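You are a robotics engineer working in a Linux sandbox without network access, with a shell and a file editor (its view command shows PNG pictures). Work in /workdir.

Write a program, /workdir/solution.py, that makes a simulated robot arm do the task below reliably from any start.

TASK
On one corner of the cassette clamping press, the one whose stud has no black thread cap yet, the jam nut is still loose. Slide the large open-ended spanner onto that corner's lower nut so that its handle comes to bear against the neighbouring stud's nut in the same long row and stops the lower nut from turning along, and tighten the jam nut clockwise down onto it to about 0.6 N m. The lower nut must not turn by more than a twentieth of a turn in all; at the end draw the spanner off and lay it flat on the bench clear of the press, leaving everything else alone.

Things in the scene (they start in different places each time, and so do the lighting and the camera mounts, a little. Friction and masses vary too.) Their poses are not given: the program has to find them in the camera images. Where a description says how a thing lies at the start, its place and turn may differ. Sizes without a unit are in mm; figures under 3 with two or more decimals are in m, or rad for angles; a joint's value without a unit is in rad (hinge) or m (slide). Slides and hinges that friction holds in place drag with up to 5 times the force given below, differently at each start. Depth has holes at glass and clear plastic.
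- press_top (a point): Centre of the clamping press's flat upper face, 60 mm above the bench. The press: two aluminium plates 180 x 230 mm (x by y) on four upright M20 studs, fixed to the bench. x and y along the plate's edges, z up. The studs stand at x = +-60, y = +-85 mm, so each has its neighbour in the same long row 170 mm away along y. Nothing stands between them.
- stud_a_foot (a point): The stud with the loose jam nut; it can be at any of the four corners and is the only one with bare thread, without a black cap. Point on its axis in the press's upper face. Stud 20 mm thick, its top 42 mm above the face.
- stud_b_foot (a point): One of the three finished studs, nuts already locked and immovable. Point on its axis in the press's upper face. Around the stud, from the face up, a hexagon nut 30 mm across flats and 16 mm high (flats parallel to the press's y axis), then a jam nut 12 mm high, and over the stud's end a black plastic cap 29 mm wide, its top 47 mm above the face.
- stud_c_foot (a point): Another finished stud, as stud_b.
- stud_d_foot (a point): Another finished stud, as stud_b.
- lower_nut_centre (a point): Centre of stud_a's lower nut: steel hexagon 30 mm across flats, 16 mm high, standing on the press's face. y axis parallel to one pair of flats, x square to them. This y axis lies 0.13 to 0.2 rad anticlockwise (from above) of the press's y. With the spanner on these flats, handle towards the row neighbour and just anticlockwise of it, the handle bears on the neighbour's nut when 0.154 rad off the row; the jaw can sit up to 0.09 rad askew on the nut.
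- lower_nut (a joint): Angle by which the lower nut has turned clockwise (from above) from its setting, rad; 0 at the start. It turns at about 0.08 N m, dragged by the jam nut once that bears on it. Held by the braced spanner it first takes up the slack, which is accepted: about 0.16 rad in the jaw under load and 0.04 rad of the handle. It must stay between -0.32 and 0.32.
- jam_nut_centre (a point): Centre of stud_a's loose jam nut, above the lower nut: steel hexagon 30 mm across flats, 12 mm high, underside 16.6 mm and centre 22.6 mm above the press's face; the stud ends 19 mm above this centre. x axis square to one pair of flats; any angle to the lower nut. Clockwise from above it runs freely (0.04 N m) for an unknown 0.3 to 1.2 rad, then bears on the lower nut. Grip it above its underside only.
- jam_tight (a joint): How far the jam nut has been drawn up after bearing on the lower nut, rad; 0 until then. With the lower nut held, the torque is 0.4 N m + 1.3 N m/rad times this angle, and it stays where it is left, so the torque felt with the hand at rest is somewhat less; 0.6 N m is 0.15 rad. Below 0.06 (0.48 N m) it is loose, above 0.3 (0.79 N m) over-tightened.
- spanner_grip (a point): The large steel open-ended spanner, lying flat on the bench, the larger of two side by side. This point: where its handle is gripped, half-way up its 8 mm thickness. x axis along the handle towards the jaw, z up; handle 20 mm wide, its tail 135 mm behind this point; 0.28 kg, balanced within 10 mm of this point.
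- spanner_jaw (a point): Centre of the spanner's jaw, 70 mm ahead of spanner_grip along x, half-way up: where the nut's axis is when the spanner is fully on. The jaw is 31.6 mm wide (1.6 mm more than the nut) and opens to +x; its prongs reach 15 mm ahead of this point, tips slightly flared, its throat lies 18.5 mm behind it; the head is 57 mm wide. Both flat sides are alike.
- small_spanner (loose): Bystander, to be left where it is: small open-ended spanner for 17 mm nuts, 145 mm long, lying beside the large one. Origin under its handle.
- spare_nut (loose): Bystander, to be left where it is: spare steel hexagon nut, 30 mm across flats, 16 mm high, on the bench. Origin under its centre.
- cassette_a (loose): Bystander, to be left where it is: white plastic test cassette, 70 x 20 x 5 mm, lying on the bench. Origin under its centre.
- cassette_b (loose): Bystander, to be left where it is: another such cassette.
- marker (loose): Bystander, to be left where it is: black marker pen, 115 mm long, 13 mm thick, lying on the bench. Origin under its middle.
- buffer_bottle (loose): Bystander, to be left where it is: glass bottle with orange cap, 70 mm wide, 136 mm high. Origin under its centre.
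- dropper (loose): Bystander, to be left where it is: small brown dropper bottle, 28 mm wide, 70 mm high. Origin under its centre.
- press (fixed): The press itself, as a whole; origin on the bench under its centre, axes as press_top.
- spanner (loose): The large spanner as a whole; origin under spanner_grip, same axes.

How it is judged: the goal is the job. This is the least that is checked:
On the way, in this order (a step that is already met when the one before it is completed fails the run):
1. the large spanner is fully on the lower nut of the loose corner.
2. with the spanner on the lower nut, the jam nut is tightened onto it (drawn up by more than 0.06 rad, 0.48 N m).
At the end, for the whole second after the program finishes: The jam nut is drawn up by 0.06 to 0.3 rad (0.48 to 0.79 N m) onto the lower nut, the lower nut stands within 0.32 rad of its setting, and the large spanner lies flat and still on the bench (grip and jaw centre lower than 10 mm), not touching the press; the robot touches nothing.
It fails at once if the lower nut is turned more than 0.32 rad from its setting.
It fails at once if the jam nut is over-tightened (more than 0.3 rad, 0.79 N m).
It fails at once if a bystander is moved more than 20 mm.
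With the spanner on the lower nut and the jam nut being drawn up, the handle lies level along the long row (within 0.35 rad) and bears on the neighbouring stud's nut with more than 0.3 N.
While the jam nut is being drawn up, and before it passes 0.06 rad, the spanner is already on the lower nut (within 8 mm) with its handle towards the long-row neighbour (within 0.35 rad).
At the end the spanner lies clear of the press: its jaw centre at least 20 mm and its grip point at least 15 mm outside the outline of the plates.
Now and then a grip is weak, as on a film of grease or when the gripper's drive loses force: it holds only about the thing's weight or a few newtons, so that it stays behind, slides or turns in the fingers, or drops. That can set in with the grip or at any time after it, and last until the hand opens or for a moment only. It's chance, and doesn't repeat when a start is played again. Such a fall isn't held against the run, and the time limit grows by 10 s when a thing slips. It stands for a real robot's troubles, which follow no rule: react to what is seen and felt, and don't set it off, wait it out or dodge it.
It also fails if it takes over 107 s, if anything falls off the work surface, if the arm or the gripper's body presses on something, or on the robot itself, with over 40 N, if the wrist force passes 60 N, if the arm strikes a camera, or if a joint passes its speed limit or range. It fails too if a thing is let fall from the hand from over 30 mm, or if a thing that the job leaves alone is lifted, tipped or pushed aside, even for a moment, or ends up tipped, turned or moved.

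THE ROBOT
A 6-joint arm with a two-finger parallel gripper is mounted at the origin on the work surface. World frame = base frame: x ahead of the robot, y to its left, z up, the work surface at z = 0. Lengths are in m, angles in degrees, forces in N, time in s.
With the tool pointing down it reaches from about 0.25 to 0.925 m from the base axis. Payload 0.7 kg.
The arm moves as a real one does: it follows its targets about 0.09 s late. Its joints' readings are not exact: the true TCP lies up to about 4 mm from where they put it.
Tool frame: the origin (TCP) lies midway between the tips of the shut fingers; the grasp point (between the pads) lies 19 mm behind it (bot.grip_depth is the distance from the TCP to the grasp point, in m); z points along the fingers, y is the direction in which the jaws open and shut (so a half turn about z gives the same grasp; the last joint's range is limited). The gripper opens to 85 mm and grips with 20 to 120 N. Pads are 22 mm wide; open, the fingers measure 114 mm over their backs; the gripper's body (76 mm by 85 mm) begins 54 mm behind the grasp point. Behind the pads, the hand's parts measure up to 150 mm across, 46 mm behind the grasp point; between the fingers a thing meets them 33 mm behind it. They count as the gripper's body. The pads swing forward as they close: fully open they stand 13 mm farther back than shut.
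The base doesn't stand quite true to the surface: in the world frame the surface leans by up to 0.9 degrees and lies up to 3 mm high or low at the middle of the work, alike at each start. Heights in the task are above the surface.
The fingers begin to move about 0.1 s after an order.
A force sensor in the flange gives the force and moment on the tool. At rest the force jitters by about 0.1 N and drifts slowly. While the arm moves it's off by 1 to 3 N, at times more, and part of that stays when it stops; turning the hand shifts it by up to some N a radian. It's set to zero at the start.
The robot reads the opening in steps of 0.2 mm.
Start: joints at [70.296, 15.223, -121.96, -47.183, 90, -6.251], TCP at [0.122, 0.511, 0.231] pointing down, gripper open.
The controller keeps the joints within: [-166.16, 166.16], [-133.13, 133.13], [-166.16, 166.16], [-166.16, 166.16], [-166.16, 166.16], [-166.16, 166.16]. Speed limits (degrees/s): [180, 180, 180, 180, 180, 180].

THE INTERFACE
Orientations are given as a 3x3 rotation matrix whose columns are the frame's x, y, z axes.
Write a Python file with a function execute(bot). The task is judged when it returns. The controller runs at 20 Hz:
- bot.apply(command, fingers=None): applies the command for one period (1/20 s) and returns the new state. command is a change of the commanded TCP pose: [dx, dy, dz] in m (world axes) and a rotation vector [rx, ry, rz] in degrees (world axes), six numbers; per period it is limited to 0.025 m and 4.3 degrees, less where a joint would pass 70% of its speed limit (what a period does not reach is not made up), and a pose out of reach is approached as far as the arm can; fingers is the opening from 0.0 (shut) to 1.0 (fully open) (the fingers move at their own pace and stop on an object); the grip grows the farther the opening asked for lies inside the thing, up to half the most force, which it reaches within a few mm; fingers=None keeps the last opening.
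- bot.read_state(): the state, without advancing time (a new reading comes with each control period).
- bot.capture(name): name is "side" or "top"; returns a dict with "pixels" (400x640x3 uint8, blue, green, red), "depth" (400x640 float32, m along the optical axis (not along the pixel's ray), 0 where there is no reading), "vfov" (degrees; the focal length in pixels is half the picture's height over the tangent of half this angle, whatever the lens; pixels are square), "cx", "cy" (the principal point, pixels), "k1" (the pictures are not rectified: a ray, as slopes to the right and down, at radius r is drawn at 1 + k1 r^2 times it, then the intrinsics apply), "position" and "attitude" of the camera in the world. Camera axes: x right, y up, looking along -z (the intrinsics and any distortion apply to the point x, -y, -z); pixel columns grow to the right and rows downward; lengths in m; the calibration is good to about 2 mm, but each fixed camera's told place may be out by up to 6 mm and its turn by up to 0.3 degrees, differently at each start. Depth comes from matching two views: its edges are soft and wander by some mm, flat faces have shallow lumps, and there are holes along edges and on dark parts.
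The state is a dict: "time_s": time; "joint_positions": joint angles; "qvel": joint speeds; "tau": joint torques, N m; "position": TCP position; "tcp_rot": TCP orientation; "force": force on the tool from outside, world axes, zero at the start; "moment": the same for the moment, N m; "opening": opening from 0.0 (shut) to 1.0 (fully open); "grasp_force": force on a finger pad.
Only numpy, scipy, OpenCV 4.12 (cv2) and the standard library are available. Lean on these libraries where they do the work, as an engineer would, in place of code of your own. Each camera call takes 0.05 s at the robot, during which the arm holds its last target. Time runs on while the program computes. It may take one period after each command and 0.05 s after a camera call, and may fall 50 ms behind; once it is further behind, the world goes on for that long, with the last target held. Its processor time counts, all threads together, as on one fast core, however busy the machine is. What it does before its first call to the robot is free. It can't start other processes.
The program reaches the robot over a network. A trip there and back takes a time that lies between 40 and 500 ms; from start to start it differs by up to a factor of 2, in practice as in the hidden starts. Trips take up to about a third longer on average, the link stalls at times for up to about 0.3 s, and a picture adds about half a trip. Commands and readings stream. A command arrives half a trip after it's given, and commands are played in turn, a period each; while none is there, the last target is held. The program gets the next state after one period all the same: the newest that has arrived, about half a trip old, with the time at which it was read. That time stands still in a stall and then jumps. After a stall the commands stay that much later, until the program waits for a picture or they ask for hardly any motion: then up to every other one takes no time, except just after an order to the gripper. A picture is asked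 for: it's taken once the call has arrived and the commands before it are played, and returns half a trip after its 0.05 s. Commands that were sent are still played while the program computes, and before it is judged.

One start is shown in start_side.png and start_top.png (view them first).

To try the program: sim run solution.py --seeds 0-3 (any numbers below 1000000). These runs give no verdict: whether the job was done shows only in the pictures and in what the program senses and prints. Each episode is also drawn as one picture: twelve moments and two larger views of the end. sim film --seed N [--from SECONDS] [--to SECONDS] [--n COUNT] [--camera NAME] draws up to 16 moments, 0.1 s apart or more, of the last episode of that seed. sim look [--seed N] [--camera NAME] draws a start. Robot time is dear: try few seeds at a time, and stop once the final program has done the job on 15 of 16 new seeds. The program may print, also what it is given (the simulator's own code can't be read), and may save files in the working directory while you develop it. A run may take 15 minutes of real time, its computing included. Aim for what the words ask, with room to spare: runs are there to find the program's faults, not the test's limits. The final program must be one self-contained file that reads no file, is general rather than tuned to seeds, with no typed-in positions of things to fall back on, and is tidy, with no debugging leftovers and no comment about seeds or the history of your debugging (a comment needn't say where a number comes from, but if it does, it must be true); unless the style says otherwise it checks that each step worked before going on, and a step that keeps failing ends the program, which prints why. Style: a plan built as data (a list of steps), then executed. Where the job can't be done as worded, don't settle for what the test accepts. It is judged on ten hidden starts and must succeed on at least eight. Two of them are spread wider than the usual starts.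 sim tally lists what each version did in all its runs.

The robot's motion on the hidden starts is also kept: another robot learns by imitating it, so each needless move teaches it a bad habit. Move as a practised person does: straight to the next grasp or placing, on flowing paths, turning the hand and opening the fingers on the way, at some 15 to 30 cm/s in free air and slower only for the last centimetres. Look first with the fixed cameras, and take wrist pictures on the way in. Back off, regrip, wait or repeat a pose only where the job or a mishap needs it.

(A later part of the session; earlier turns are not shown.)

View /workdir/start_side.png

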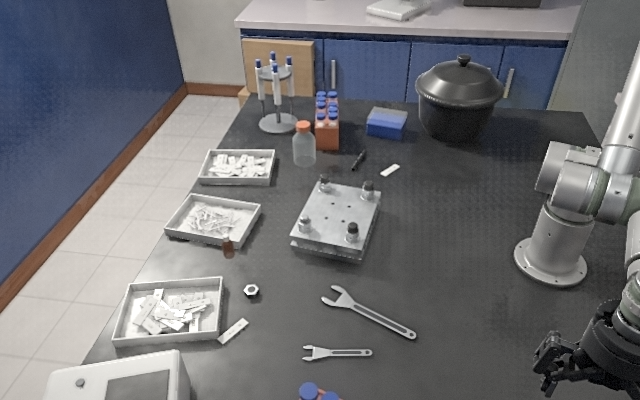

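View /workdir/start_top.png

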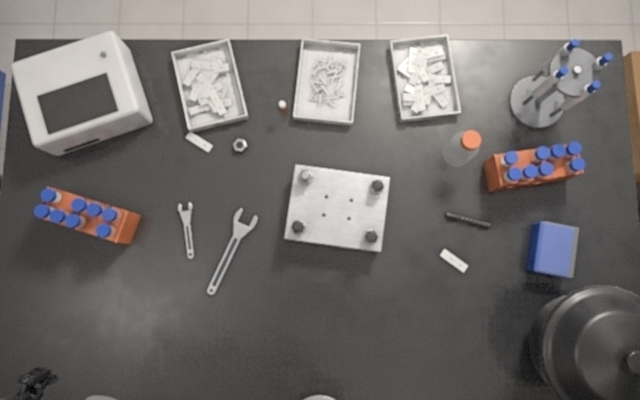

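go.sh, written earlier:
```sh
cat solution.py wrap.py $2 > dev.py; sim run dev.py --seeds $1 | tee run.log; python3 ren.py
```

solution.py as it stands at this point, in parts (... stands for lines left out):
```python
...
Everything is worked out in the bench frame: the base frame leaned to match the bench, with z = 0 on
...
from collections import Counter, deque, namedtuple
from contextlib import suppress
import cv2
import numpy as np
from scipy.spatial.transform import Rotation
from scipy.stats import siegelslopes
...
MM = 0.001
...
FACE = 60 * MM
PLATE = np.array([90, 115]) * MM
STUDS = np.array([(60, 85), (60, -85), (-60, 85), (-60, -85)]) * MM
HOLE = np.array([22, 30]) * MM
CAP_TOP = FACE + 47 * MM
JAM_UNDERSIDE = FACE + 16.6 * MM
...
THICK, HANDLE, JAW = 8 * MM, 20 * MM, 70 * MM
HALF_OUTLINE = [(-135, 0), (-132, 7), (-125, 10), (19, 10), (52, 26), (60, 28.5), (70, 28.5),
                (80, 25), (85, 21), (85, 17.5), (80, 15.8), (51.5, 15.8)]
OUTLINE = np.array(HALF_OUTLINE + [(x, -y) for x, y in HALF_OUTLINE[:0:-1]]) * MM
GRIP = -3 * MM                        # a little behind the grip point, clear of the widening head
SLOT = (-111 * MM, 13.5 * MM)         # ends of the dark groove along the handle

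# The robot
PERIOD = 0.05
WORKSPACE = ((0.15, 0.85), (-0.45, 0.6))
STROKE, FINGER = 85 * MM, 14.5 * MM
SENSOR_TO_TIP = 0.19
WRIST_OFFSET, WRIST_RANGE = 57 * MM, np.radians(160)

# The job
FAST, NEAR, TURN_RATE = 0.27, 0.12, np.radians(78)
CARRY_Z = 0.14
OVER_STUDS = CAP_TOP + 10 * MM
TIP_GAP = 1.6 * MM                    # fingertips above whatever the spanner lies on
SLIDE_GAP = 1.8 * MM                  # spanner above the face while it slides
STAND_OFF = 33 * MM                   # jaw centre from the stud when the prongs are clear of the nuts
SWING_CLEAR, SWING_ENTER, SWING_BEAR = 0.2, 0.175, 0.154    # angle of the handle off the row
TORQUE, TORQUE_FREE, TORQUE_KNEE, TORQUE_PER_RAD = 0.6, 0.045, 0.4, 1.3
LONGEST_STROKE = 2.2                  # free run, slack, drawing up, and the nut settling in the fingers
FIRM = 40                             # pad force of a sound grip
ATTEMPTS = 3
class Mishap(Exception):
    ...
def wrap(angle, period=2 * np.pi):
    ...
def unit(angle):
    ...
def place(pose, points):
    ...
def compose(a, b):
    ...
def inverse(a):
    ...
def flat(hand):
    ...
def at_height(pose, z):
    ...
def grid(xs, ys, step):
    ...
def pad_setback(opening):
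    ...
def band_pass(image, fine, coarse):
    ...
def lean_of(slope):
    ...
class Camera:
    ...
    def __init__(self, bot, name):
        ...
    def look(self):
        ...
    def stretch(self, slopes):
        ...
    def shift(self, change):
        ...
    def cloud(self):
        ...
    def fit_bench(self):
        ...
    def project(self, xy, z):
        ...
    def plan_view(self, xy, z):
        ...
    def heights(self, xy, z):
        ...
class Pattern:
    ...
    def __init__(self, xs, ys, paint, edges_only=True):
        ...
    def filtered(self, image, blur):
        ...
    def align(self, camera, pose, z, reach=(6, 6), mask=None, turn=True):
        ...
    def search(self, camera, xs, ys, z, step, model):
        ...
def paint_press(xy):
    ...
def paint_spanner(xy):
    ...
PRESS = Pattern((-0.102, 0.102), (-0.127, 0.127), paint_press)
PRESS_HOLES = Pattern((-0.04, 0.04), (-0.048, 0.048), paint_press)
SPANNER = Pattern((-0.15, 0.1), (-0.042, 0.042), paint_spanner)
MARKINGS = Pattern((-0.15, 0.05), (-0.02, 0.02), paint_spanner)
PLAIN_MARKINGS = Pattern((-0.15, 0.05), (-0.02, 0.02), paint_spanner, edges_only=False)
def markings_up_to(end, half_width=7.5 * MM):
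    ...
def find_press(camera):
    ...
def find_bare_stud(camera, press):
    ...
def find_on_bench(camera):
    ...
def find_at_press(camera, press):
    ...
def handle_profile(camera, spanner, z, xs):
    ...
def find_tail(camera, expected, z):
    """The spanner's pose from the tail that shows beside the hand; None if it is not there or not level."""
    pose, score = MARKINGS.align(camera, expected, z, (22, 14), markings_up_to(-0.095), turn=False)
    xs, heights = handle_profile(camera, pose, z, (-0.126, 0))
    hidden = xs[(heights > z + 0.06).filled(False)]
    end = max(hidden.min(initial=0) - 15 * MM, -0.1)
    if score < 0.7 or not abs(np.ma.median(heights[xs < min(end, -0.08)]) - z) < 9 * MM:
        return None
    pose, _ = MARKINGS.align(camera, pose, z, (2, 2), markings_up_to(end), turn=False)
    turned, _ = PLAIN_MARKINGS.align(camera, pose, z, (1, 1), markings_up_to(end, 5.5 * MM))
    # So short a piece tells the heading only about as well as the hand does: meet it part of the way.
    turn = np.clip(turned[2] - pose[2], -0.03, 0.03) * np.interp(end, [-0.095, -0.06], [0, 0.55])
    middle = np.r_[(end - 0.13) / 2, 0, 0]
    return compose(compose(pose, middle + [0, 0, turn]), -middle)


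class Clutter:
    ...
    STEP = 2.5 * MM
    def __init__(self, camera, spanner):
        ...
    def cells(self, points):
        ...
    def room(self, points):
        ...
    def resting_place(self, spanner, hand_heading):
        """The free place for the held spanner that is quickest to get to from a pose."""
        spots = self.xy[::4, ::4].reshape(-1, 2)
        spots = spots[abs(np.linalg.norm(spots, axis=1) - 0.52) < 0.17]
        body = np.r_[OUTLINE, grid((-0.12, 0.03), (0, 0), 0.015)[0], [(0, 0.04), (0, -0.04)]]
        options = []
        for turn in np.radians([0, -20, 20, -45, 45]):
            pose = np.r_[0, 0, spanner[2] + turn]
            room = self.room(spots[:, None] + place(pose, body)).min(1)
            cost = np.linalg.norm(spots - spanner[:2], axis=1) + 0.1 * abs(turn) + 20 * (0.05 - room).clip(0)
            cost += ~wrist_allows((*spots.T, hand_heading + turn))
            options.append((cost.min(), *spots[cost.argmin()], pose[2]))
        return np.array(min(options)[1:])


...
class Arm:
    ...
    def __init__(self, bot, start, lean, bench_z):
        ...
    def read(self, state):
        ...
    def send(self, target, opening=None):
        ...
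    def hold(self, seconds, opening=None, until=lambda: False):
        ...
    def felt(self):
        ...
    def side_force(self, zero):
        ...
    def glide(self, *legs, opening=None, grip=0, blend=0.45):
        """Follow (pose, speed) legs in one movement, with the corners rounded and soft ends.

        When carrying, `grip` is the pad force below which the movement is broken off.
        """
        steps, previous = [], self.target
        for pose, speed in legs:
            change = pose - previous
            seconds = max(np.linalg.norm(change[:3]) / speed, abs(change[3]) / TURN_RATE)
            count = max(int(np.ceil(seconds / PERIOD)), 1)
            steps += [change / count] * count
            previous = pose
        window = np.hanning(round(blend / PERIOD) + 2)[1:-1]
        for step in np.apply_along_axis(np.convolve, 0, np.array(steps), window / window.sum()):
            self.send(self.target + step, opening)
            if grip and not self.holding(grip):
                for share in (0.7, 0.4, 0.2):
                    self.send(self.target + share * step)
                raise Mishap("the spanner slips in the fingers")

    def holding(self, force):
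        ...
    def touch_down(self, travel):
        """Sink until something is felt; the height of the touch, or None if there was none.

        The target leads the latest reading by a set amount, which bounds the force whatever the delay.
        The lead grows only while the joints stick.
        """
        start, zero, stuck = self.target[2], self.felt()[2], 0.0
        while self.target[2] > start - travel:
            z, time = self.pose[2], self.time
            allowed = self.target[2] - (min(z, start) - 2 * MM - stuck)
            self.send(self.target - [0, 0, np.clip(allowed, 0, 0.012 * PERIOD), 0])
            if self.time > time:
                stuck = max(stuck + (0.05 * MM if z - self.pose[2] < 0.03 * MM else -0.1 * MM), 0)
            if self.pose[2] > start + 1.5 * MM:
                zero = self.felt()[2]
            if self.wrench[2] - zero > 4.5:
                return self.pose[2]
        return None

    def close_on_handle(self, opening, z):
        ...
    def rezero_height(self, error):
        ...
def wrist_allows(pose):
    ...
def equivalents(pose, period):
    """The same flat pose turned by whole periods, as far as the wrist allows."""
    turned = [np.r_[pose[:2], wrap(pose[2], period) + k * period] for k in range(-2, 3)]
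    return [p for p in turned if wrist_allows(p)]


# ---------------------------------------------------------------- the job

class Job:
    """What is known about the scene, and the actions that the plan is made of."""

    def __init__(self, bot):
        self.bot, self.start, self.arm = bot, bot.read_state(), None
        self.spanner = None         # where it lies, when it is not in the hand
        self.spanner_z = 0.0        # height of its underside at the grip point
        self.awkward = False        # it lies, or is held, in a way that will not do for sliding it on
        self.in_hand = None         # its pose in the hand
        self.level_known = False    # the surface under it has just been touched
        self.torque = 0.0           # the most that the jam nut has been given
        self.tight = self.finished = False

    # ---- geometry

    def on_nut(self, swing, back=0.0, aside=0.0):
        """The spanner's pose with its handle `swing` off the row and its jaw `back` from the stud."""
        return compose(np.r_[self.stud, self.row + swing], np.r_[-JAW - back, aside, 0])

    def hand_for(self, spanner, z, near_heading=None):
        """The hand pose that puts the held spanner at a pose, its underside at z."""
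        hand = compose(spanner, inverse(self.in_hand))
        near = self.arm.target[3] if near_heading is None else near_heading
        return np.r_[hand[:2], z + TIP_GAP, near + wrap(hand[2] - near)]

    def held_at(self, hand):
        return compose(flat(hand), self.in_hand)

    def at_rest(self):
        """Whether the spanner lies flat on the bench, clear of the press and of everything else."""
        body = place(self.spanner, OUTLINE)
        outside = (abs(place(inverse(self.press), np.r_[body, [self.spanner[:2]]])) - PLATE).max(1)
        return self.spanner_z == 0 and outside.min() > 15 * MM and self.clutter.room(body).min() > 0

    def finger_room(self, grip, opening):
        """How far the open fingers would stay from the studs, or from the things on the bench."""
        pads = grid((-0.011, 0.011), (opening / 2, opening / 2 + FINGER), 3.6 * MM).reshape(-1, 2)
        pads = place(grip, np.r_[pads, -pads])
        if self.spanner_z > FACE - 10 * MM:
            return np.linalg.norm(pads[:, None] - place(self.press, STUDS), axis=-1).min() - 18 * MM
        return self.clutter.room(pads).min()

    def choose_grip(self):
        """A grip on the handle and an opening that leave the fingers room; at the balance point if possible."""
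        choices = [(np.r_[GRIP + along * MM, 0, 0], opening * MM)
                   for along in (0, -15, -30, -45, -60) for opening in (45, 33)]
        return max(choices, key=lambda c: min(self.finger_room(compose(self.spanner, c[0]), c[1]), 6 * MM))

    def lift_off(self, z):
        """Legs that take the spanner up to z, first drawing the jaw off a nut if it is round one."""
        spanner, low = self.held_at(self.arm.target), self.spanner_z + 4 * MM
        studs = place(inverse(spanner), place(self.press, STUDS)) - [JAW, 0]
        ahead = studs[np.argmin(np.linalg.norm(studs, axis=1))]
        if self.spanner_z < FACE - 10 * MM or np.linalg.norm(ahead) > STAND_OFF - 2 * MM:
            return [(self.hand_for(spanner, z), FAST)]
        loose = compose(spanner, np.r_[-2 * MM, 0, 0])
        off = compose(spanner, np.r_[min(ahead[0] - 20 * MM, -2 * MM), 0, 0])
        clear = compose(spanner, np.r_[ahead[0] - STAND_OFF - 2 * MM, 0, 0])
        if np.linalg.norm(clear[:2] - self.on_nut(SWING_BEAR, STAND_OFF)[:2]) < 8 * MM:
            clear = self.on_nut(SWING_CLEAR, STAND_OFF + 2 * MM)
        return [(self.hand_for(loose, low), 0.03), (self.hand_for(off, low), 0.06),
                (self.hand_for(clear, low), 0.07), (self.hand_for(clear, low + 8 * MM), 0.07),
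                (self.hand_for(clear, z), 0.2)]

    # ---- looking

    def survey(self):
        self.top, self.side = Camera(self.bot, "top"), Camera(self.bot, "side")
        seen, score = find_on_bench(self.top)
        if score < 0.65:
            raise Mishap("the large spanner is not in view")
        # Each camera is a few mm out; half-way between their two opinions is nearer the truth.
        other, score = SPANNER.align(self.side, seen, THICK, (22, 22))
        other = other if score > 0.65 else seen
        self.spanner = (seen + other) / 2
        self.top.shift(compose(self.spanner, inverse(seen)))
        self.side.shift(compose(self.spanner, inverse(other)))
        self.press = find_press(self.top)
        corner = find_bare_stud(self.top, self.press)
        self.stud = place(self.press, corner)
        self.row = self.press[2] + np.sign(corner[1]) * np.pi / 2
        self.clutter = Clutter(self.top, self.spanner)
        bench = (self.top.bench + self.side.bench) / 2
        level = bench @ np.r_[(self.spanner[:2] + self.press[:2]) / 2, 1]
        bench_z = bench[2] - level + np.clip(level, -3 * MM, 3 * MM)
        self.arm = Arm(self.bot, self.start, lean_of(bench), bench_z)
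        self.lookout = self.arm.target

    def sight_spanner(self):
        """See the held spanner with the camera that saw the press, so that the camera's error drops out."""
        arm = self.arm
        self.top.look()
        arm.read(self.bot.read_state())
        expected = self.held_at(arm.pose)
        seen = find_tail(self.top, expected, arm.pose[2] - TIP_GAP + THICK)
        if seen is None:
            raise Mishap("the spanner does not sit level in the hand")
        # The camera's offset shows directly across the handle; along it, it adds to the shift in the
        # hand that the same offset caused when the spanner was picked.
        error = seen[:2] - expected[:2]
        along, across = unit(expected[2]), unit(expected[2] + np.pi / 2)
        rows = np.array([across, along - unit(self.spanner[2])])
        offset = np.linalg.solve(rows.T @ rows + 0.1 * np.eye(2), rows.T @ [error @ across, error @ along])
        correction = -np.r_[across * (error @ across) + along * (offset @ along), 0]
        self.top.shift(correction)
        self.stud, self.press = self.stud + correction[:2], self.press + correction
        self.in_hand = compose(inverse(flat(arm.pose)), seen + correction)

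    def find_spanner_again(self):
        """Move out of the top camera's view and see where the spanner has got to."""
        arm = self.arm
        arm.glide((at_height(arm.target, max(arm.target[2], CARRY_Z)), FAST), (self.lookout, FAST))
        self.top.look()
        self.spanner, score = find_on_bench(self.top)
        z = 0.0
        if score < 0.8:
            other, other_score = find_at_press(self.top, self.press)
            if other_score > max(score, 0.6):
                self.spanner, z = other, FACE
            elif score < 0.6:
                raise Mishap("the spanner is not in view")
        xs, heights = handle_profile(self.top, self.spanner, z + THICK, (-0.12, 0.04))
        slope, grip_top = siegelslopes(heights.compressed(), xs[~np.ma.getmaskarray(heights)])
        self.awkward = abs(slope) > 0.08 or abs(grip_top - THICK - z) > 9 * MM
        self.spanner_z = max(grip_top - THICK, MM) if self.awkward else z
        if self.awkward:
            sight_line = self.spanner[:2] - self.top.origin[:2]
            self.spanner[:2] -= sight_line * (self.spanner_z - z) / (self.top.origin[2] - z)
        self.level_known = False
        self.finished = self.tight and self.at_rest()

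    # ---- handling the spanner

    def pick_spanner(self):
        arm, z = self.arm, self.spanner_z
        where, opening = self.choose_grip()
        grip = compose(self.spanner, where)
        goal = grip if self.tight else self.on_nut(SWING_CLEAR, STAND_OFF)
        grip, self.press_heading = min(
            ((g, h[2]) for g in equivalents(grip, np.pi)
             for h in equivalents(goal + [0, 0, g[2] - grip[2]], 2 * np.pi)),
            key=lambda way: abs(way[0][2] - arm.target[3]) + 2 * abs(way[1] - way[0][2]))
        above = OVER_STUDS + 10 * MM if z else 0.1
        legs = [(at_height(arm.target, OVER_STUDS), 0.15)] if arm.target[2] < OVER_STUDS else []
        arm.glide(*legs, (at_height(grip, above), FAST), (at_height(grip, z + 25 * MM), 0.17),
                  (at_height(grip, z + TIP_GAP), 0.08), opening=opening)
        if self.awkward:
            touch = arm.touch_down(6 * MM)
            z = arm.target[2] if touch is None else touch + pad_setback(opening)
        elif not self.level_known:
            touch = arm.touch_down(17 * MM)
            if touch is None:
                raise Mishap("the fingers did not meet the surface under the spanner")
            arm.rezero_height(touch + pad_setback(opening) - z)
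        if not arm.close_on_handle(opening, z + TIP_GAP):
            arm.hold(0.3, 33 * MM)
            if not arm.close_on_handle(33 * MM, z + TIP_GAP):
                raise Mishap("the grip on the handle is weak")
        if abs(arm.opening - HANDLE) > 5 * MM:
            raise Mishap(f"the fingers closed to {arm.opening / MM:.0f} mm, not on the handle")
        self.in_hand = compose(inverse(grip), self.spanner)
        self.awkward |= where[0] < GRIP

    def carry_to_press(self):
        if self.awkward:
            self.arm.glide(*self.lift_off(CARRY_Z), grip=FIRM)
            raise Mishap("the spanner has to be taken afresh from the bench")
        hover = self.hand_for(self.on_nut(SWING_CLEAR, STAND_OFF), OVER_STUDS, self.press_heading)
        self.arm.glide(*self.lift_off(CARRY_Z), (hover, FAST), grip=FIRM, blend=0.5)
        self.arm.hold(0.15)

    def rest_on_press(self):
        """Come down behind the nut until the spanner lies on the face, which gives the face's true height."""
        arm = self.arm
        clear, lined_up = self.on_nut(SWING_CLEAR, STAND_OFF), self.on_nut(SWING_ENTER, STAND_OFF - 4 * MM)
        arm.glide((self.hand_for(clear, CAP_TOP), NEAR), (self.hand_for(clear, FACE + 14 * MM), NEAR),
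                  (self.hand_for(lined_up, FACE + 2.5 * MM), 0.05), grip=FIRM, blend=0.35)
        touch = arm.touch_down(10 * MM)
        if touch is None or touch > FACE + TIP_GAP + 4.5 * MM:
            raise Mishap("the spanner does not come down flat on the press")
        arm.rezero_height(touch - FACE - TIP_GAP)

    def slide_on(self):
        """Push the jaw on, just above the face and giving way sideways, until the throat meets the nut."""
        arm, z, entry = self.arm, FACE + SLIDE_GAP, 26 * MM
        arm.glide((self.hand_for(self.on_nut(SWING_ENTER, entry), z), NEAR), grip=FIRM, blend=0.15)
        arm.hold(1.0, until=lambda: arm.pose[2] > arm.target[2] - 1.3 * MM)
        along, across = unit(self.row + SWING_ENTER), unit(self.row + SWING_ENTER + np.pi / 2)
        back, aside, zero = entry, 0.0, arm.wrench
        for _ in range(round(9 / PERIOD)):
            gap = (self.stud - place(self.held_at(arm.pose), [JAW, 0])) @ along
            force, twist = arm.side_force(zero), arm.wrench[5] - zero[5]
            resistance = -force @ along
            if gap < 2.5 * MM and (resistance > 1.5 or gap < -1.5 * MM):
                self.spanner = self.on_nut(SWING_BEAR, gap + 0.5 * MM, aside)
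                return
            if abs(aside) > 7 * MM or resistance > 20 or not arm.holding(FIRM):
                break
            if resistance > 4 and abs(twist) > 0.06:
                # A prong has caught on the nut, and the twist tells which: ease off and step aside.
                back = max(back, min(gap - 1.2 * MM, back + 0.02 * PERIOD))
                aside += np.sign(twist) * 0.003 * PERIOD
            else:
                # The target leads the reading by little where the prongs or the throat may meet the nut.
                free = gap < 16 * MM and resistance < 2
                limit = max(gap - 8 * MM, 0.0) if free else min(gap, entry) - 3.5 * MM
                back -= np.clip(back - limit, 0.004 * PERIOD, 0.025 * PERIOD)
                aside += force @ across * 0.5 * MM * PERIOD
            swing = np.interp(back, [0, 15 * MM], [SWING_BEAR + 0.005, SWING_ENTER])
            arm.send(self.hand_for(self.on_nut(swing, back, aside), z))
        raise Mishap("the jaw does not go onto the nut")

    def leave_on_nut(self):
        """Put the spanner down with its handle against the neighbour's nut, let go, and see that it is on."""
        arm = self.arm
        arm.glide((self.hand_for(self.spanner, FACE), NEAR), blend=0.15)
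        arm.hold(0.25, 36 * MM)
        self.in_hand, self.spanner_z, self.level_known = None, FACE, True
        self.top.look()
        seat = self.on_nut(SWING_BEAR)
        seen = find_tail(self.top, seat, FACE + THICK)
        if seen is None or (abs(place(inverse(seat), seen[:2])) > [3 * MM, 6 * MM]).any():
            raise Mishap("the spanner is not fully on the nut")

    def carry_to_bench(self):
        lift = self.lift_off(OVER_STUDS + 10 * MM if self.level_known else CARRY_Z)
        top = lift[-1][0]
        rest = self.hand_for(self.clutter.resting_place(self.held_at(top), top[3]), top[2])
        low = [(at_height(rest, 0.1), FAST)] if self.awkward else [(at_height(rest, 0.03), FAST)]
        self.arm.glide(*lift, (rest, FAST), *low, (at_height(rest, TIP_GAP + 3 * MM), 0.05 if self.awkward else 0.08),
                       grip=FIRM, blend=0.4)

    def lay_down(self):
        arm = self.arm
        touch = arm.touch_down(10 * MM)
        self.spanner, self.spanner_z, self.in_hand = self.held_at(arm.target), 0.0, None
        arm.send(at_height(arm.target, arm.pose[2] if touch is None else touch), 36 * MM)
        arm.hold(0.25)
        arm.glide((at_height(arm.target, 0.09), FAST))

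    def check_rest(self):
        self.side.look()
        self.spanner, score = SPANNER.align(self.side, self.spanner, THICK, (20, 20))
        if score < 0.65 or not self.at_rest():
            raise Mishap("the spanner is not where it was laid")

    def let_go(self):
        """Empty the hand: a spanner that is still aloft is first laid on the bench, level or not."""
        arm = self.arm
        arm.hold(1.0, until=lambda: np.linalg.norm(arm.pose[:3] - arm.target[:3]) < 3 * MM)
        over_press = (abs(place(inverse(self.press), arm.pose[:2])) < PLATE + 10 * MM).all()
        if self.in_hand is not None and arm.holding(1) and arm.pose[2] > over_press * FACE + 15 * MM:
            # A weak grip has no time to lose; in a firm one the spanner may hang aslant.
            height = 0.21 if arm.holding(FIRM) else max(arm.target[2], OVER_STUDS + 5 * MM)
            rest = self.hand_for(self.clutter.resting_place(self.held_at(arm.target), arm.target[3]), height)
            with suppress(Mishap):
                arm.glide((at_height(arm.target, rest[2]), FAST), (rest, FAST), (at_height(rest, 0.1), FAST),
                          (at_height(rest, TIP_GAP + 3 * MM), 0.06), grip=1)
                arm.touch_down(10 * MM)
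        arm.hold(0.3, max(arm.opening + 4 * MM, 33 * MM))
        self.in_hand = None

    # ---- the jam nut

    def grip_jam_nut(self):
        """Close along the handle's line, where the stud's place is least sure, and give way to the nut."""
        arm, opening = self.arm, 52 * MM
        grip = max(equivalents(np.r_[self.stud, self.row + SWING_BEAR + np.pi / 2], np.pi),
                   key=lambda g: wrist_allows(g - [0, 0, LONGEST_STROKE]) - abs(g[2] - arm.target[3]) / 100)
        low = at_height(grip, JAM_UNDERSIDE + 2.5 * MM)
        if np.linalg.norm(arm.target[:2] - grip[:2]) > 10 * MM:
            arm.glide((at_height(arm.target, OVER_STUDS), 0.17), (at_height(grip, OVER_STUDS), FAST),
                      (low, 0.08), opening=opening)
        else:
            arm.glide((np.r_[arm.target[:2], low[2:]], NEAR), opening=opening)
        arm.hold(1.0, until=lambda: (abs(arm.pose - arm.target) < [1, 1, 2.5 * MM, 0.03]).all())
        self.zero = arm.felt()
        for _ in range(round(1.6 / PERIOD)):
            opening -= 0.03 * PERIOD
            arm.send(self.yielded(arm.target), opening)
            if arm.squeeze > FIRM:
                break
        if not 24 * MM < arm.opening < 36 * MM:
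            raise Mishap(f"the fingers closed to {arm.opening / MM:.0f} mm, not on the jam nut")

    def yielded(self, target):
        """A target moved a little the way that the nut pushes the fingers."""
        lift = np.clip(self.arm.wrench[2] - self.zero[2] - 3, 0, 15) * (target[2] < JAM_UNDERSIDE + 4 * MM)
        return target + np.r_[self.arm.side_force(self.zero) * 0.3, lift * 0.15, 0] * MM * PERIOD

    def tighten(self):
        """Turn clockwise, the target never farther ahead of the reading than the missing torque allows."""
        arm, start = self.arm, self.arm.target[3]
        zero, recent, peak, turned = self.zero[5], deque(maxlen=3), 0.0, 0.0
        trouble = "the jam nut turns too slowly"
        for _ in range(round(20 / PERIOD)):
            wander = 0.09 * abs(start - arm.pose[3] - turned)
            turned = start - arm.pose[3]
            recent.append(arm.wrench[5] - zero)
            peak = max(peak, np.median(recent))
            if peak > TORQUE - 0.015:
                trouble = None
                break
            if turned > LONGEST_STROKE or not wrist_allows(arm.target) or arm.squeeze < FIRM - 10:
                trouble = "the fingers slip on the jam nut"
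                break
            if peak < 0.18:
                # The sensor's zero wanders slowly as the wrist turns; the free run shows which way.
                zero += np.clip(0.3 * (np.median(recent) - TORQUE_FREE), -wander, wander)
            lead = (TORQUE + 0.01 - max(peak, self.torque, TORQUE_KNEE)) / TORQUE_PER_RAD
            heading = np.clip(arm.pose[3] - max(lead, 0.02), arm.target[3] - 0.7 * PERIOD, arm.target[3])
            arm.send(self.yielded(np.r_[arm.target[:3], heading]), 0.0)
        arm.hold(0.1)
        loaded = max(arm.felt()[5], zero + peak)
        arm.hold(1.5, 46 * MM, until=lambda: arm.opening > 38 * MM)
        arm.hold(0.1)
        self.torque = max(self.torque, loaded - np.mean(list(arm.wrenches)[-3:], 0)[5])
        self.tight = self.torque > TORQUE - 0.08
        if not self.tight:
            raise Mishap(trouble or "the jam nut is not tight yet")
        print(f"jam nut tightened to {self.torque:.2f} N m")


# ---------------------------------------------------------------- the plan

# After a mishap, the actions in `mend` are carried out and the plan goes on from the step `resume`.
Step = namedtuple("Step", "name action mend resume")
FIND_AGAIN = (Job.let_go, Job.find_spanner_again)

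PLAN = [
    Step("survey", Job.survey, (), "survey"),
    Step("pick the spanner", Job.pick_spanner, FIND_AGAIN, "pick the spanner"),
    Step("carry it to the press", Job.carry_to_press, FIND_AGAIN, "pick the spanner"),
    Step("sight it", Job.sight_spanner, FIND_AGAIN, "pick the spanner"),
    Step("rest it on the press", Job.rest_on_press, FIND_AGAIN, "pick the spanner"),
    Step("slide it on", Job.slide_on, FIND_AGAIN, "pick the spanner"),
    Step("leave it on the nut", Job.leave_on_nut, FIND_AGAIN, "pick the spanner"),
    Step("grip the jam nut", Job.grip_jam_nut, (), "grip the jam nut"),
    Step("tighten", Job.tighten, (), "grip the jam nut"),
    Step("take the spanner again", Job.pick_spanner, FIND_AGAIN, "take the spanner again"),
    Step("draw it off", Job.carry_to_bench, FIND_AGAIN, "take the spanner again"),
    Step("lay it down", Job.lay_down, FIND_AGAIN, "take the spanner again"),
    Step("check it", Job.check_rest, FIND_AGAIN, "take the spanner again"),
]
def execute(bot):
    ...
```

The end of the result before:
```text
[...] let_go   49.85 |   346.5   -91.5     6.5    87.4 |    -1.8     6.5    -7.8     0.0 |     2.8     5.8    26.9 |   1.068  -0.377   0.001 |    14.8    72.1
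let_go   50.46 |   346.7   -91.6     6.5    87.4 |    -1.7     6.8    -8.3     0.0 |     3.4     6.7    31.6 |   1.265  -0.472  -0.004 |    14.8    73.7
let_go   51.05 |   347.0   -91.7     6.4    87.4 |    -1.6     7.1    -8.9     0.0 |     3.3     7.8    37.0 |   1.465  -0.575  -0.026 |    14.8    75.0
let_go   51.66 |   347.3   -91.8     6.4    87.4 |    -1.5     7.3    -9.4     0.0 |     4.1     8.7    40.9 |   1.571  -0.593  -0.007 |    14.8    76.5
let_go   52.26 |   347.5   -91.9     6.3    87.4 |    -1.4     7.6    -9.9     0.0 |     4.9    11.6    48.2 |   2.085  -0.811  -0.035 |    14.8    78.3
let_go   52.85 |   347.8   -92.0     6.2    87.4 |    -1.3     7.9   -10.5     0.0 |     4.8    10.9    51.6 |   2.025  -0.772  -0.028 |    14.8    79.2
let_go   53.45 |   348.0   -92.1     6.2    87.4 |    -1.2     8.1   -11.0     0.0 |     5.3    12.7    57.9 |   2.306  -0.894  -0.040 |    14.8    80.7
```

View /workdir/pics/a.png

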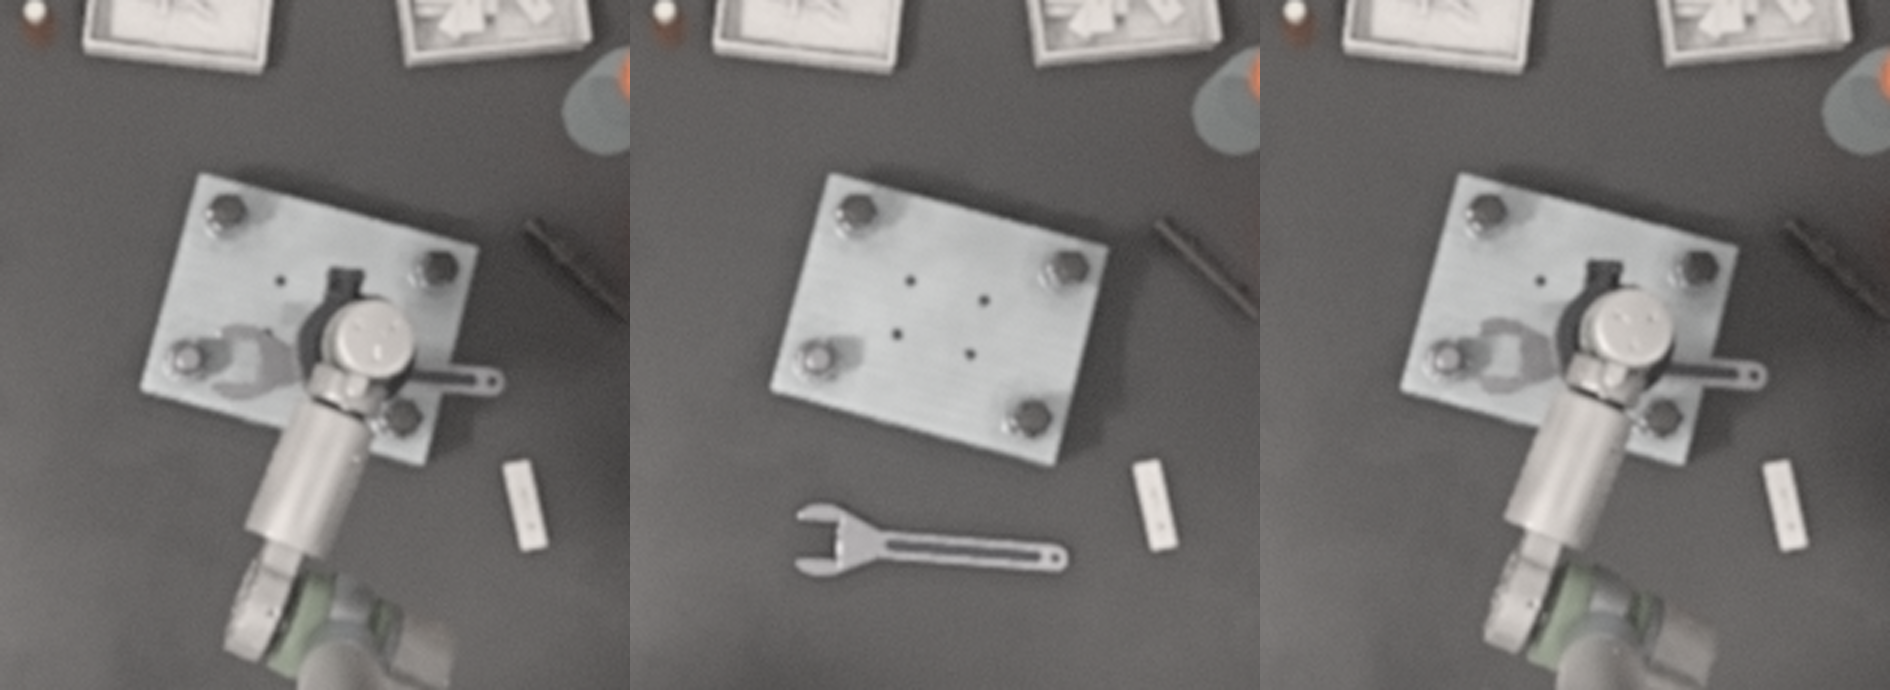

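```bash
cd /workdir; cat > an11.py <<'E'
from solution import *
import pickle,sys,glob
np.set_printoptions(precision=0,suppress=True,linewidth=220)
class B:
    def __init__(s,r):s.r=r
    def capture(s,n):return s.r
for s in map(int,sys.argv[1:]):
    d=pickle.load(open(f'data/r{s}.pkl','rb'));j=d['job'];b=B(d['pics'][0][2]);c=Camera(b,'top');c.origin,c.axes=d['cam']
    for P in d['pics']:
        if P[0] not in('sight_spanner','leave_on_nut'):continue
        z,back,sw=(CAP_TOP+.018,.033,.2) if P[0][0]=='s' else (FACE+THICK,0,.16)
        b.r=P[2];c.look();h=j['row']+sw;e=np.r_[j['stud']-(JAW+back)*unit(h),h]
        p,sc=MARKINGS.align(c,e,z,(22,14),markings_up_to(-.095),turn=False)
        H=(c.heights(place(p,grid((-.126,-.09),(-.012,.012),.002)),z)-z)*1e3
        if s==17: print(H.filled(999).T[::2])
        a=H.compressed();near=a[abs(a)<25]
        print(s,P[0][:5],round(sc,2),'frac near %.2f'%(len(near)/H.size),'pcts',np.percentile(a[a<60],[50,70,80,90]),'mid',round(np.ma.median(H[4:9])))
E
python3 an11.py 17 $(seq 0 16) 18 19 20; python3 - <<'E'
import pickle,numpy as np
np.set_printoptions(precision=0,suppress=True)
L=pickle.load(open('data/r17.pkl','rb'))['log']
for l in L[::5]:
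    if 11.5<l[1]<20.5: print(round(l[1],1),round(np.hypot(*l[3][:2]),3),round(l[3][2],3),l[8])
E
```

```text
[[-107.  -80.  999.  -30.  -15.  -11.  -16.  -14.  -17.  -17.  -22.  999.  999.]
 [-110.  -80.  -50.  -22.  -14.  -13.   -9.  -11.  -11.  -16.  -25.  999.  999.]
 [-113.  -86.  -54.  -24.  -11.   -7.  -10.  -10.   -8.  -11.  -25.  999.  999.]
 [-109.  -91.  -56.  -29.  -13.  -11.  -11.  -12.  -11.  -13.  -26.  -54.  -84.]
 [-114.  -92.  -57.  -27.  -14.  -14.  -12.  -10.  -12.  -16.  -25.  -50.  -81.]
 [-114.  -86.  -53.  -25.  -25.  999.  -16.  -14.   -9.  -17.  -31.  -49.  -78.]
 [-107.  999.  999.  999.  -16.  -15.  -10.  -10.   -9.  -16.  -27.  -53.  -53.]
 [ 999.  999.  999.  -28.  -12.  -10.  -12.  -13.  -12.  -28.  -38.  -38.  -64.]
 [ 999.  999.  999.  -20.  -13.  -14.  -12.  -10.  -13.  -21.  -21.  -42.  999.]
 [ -79.  999.  -33.  -21.  -14.  -12.   -8.  -10.  -13.  -13.  -24.  -38.  999.]]
17 sight 0.97 frac near 0.52 pcts [-17. -13. -12. -10.] mid -12
[[ -98.  999.  999.  -11.   -5.   -1.   -4.   -9.  -18.  -18.  999.  999.  -82.]
 [-102.  999.  -31.  -10.   -4.   -4.    0.    0.   -7.  -16.  999.  999.  -89.]
 [-111.  -78.  -41.  -14.   -1.   -3.   -4.   -7.   -9.  -12.  999.  999.  -95.]
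 [-115.  -82.  -42.  -15.   -5.   -5.   -6.   -1.   -6.  -17.  999.  999.  -96.]
 [-121.  -91.  999.  -20.  -20.   -9.   -1.   -2.   -8.  -16.  999.  999.  -96.]
 [-120.  999.  999.  999.  -25.  -12.   -1.   -3.   -3.  -18.  999.  999.  -92.]
 [-112.  999.  999.  999.  -21.   -8.   -6.   -5.   -8.  -18.  -34.  -35.  999.]
 [-100. -100.  999.  -37.  -15.   -6.   -1.   -5.   -7.  -16.  -17.  -40.  999.]
 [ -96.  -85.  -52.  -25.   -9.   -4.   -5.   -2.   -2.   -2.  -18.  -33.  999.]
 [ -72.  -60.  -37.  -22.   -6.    2.   -0.   -5.   -5.   -7.  -16.  -29.  999.]]
17 sight 0.98 frac near 0.53 pcts [-13.  -6.  -5.  -3.] mid -6
0 sight 0.95 frac near 0.63 pcts [-4.  0.  2.  3.] mid 0
0 leave 0.92 frac near 1.00 pcts [-1.  1.  1.  3.] mid 0
1 sight 0.98 frac near 0.49 pcts [-13.  -5.  -3.  -1.] mid -5
1 leave 0.95 frac near 0.98 pcts [-3. -1. -0.  1.] mid -2
2 sight 0.97 frac near 0.67 pcts [-2. -1.  0.  2.] mid -1
2 leave 0.95 frac near 0.81 pcts [-4. -1.  0.  1.] mid -2
3 sight 0.97 frac near 0.55 pcts [-8. -1.  1.  3.] mid 0
3 leave 0.95 frac near 1.00 pcts [-3. -2. -1.  0.] mid -2
4 sight 0.98 frac near 0.63 pcts [-5.  2.  3.  4.] mid 2
4 leave 0.92 frac near 0.99 pcts [-2.  0.  1.  3.] mid -1
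5 sight 0.98 frac near 0.56 pcts [-11.  -7.  -5.  -4.] mid -7
5 sight 0.99 frac near 0.56 pcts [-8. -2. -0.  2.] mid -2
5 sight 0.98 frac near 0.60 pcts [-6. -1.  1.  3.] mid 0
5 sight 0.99 frac near 0.58 pcts [-3.  0.  1.  3.] mid 0
6 sight 0.99 frac near 0.64 pcts [-1.  3.  4.  5.] mid 2
6 sight 0.98 frac near 0.64 pcts [-2.  1.  2.  3.] mid 0
6 sight 0.99 frac near 0.65 pcts [-3.  2.  3.  4.] mid 1
6 leave 0.97 frac near 0.80 pcts [-2.  2.  4.  9.] mid 0
7 sight 0.99 frac near 0.69 pcts [-3.  2.  3.  5.] mid 3
7 leave 0.96 frac near 0.95 pcts [2. 3. 5. 8.] mid 1
8 sight 0.99 frac near 0.60 pcts [-7.  0.  2.  3.] mid 1
8 leave 0.95 frac near 0.85 pcts [ 1.  4. 14. 25.] mid 1
9 sight 0.98 frac near 0.65 pcts [-6. -0.  1.  3.] mid 0
9 leave 0.94 frac near 0.99 pcts [-2.  0.  1.  3.] mid -1
10 sight 0.94 frac near 0.55 pcts [-7. -1.  1.  3.] mid -1
10 leave 0.95 frac near 0.98 pcts [-3. -1. -0.  2.] mid -1
11 sight 0.89 frac near 0.66 pcts [-4. -0.  0.  3.] mid 0
11 leave 0.94 frac near 0.88 pcts [-2. -0.  1.  3.] mid -1
12 sight 0.99 frac near 0.58 pcts [-14.  -7.  -4.  -2.] mid -7
12 leave 0.97 frac near 0.86 pcts [-2.  1.  5. 13.] mid -2
13 sight 0.99 frac near 0.61 pcts [-5.  1.  2.  4.] mid 1
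13 leave 0.95 frac near 1.00 pcts [-3. -1. -1.  0.] mid -2
14 sight 0.98 frac near 0.58 pcts [-4.  1.  3.  5.] mid 0
14 leave 0.97 frac near 0.82 pcts [-1.  3. 11. 20.] mid -1
15 sight 0.98 frac near 0.59 pcts [-5. -1.  1.  2.] mid -1
15 leave 0.96 frac near 0.99 pcts [-2. -1.  0.  1.] mid -2
16 sight 0.97 frac near 0.79 pcts [-0.  3.  3.  4.] mid 3
16 leave 0.95 frac near 1.00 pcts [-2. -0.  1.  2.] mid -2
18 sight 0.98 frac near 0.62 pcts [-4. -2. -1.  1.] mid -3
18 leave 0.91 frac near 0.76 pcts [-3. -0.  1.  2.] mid -1
19 sight 0.95 frac near 0.43 pcts [-12.  -5.  -3.  -2.] mid -4
19 leave 0.91 frac near 1.00 pcts [-1.  1.  2.  4.] mid 0
20 sight 0.98 frac near 0.70 pcts [-2.  2.  3.  5.] mid 2
20 leave 0.96 frac near 0.91 pcts [-1.  1.  2.  7.] mid -1
11.6 0.354 0.03 [ -25.   55. -160. -126.   91. -113.]
11.8 0.353 0.014 [ -25.   60. -160. -130.   91. -112.]
12.1 0.352 0.005 [ -25.   62. -160. -132.   91. -112.]
12.3 0.353 0.005 [ -25.   62. -160. -133.   91. -112.]
12.6 0.353 0.004 [ -25.   63. -160. -133.   91. -112.]
12.8 0.352 0.003 [ -25.   63. -160. -132.   91. -112.]
13.1 0.353 0.034 [ -25.   53. -160. -123.   91. -112.]
13.3 0.351 0.099 [ -25.   32. -159. -101.   91. -112.]
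13.6 0.342 0.143 [ -22.   18. -158.  -87.   91. -109.]
13.8 0.313 0.153 [ -13.   13. -162.  -85.   91.  -99.]
14.1 0.296 0.163 [  -1.    8. -163.  -82.   90.  -86.]
14.3 0.289 0.171 [  12.    4. -163.  -77.   90.  -71.]
14.6 0.301 0.18 [  25.    2. -160.  -72.   90.  -58.]
14.8 0.323 0.19 [  36.    2. -156.  -68.   90.  -45.]
15.1 0.348 0.198 [  44.    3. -152.  -65.   90.  -36.]
15.3 0.385 0.207 [  53.    5. -146.  -61.   90.  -27.]
15.6 0.431 0.216 [  60.    8. -138.  -57.   90.  -18.]
15.8 0.481 0.226 [  66.   12. -130.  -53.   90.  -11.]
16.6 0.527 0.233 [  71.   16. -123.  -49.   89.   -6.]
16.9 0.519 0.229 [  70.   15. -124.  -50.   89.   -7.]
17.1 0.477 0.218 [  66.   12. -131.  -54.   89.  -12.]
17.4 0.425 0.205 [  60.    9. -140.  -60.   89.  -19.]
17.6 0.381 0.192 [  52.    7. -147.  -65.   89.  -28.]
17.9 0.341 0.178 [  42.    7. -155.  -72.   90.  -39.]
18.1 0.312 0.167 [  31.    8. -160.  -80.   90.  -51.]
18.4 0.294 0.153 [  18.   13. -165.  -89.   90.  -65.]
18.6 0.295 0.144 [   5.   17. -166.  -94.   90.  -79.]
18.8 0.303 0.13 [  -7.   23. -166.  -99.   90.  -92.]
19.1 0.328 0.116 [ -17.   27. -162. -100.   90. -104.]
19.3 0.352 0.097 [ -24.   33. -159. -102.   90. -110.]
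19.6 0.359 0.056 [ -24.   46. -159. -116.   90. -111.]
19.9 0.355 0.023 [ -24.   56. -159. -125.   90. -111.]
20.1 0.355 0.008 [ -24.   60. -159. -129.   90. -111.]
20.4 0.356 0.006 [ -24.   61. -159. -130.   90. -111.]
```

```bash
cd /workdir; python3 - <<'E'
s=open('solution.py').read()
def rep(a,b,n=1):
    global s
    assert s.count(a)>=1,a
    s=s.replace(a,b)
rep("- z) < 9 * MM:\n        return None","- z) < 20 * MM:\n        return None")
rep("np.radians(78)","np.radians(75)")
rep("SENSOR_TO_TIP = 0.19\n","SENSOR_TO_TIP = 0.19\nNEAREST, FARTHEST = 0.36, 0.69        # comfortable reach; much nearer, the elbow folds to its limit\n")
rep("        spots = spots[abs(np.linalg.norm(spots, axis=1) - 0.52) < 0.17]\n","        reach = np.linalg.norm(spots, axis=1)\n        spots = spots[(reach > NEAREST) & (reach < FARTHEST)]\n")
rep('''        steps, previous = [], self.target
        for pose, speed in legs:
            change = pose - previous
            seconds = max(np.linalg.norm(change[:3]) / speed, abs(change[3]) / TURN_RATE)
            count = max(int(np.ceil(seconds / PERIOD)), 1)
            steps += [change / count] * count
            previous = pose
''','''        path = [self.target]
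        for pose, speed in legs:
            change = pose - path[-1]
            seconds = max(np.linalg.norm(change[:3]) / speed, abs(change[3]) / TURN_RATE)
            line = np.linspace(path[-1], pose, max(int(np.ceil(seconds / PERIOD)), 1) + 1)
            reach = np.linalg.norm(line[:, :2], axis=1, keepdims=True)
            line[:, :2] *= np.maximum(min(NEAREST, reach[0, 0], reach[-1, 0]) / reach, 1)
            path += list(line[1:])
''')
rep("np.array(steps), window","np.diff(path, axis=0), window")
rep('''        start, zero, stuck = self.target[2], self.felt()[2], 0.0
''','''        start, zero, stuck = self.target[2], self.felt()[2], 0.0
        arrival = self.time + 0.6
''')
rep("if self.pose[2] > start + 1.5 * MM:\n                zero = self.felt()[2]","if self.time < arrival and self.pose[2] > start + 1.5 * MM:\n                zero += np.clip(self.wrench[2] - zero, -0.3, 0.3)")
open('solution.py','w').write(s)
E
cat > inj.py <<'E'

# fault injection, chosen by the camera position of the start
FAULTS=eval(open('faults.txt').read())
def inject(p,tag,c,f):
    k=int(abs(p.pics[0][2]['position'][0])*1e6);st=p.__dict__.setdefault('inj',{})
    for i,(t,after,dur,width) in enumerate(FAULTS.get(k,[])):
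        n=st.setdefault(('n',i),0)
        if tag==t or n>after: st[('n',i)]=n=n+1
        if n==after+1: print('<INJECT>',end=' ')
        if after<n<=after+dur and (f is None or f==0): return c,width/85
        if n==after+dur+1 and tag==t and width<24: return c,0.0
    return c,f
E
cat > faults.txt <<'E'
{380152:[('carry_to_press',44,8,26)],
 359794:[('carry_to_press',26,8,26)],
 342015:[('carry_to_press',14,5,20.0)],
 353374:[('tighten',30,10,40),('carry_to_bench',30,8,26)],
 366391:[('carry_to_press',38,8,26)],
 343027:[('slide_on',25,8,26)]}
E
bash go.sh 17,0-4 inj.py
```

```text
seed 17: ran (39.81 s, 0.83 s of it while the program computed)
   {'wrist_N': 25.71, 'joint_speed': 0.49}
    [0.7 pick_spanner] dz -3.6 [5.9 carry_to_press] <INJECT> tail [-1.74  3.44 -0.02] [8.7 rest_on_press] rest it on the press: the spanner slips in the fingers
    [8.9 let_go] [9.2 find_spanner_again] [13.2 pick_spanner] dz -0.5 [18.8 carry_to_press] tail [-0.69 -1.34 -0.01] [20.1 rest_on_press] dz 0.3 [21.6 slide_on] [23.9 leave_on_nut] tail [ 0.33 -0.91  0.32] [24.6 grip_jam_nut] [28.2 tighten] jam nut tightened to 0.60 N m
    [31.5 pick_spanner] [33.7 carry_to_bench] [36.7 lay_down] done
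    key 380152
seed 0: ran (41.94 s, 0.51 s of it while the program computed)
   {'wrist_N': 44.92, 'joint_speed': 0.44}
    [0.9 pick_spanner] dz -0.3 [5.8 carry_to_press] <INJECT> carry it to the press: the spanner slips in the fingers
    [7.5 let_go] [8.3 find_spanner_again] [11.6 pick_spanner] dz 0.8 [16.9 carry_to_press] tail [-2.66  2.54 -0.12] [19.3 rest_on_press] dz 1.6 [20.8 slide_on] [23.6 leave_on_nut] tail [-0.08 -0.37 -0.13] [24.4 grip_jam_nut] [28.2 tighten] jam nut tightened to 0.62 N m
    [33.0 pick_spanner] [35.4 carry_to_bench] [38.5 lay_down] done
    key 359794
seed 1: ran (34.93 s, 0.5 s of it while the program computed)
   {'wrist_N': 27.18, 'joint_speed': 0.57}
    [0.7 pick_spanner] dz -0.8 [5.2 carry_to_press] <INJECT> carry it to the press: the spanner slips in the fingers
    [6.3 let_go] [6.8 find_spanner_again] [9.1 pick_spanner] dz 0.1 [13.4 carry_to_press] tail [ 0.44  0.87 -0.  ] [16.4 rest_on_press] dz 2.1 [17.7 slide_on] [20.1 leave_on_nut] tail [ 0.57 -2.49  0.25] [20.8 grip_jam_nut] [24.2 tighten] jam nut tightened to 0.64 N m
    [26.3 pick_spanner] [28.9 carry_to_bench] [31.8 lay_down] done
    key 342015
seed 2: ran (28.68 s, 0.53 s of it while the program computed)
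   {'wrist_N': 17.99, 'joint_speed': 0.54}
    [0.8 pick_spanner] dz -1.8 [5.9 carry_to_press] tail [ 9.6  10.12 -0.02] [8.6 rest_on_press] dz 1.9 [10.0 slide_on] [12.6 leave_on_nut] tail [0.07 0.31 0.19] [13.2 grip_jam_nut] [16.7 tighten] <INJECT> jam nut tightened to 0.56 N m
    [18.8 pick_spanner] [21.5 carry_to_bench] <INJECT> draw it off: the spanner slips in the fingers
    [23.5 let_go] [24.1 find_spanner_again] done
    key 353374
seed 3: ran (40.36 s, 0.84 s of it while the program computed)
   {'wrist_N': 39.43, 'joint_speed': 0.38}
    [0.7 pick_spanner] dz -4.2 [6.3 carry_to_press] <INJECT> carry it to the press: the spanner slips in the fingers
    [8.7 let_go] [9.3 find_spanner_again] [13.5 pick_spanner] dz -1.6 [19.4 carry_to_press] tail [ 0.22  0.66 -0.  ] [20.6 rest_on_press] dz 0.1 [22.2 slide_on] [24.6 leave_on_nut] tail [0.27 0.08 0.02] [25.3 grip_jam_nut] [28.8 tighten] jam nut tightened to 0.60 N m
    [31.8 pick_spanner] [34.2 carry_to_bench] [37.3 lay_down] done
    key 366391
seed 4: ran (43.26 s, 0.84 s of it while the program computed)
   {'wrist_N': 21.09, 'joint_speed': 0.43}
    [0.7 pick_spanner] dz 0.4 [6.1 carry_to_press] tail [-0.04  0.29 -0.23] [8.5 rest_on_press] dz 1.5 [10.0 slide_on] <INJECT> slide it on: the jaw does not go onto the nut
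    [11.5 let_go] [11.9 find_spanner_again] [16.0 pick_spanner] dz -1.0 [21.6 carry_to_press] tail [-1.2  -0.34 -0.17] [23.5 rest_on_press] dz 0.4 [25.1 slide_on] [27.3 leave_on_nut] tail [ 0.35 -1.66 -0.25] [27.9 grip_jam_nut] [31.5 tighten] jam nut tightened to 0.62 N m
    [34.7 pick_spanner] [37.0 carry_to_bench] [39.8 lay_down] done
    key 343027
6 run
```

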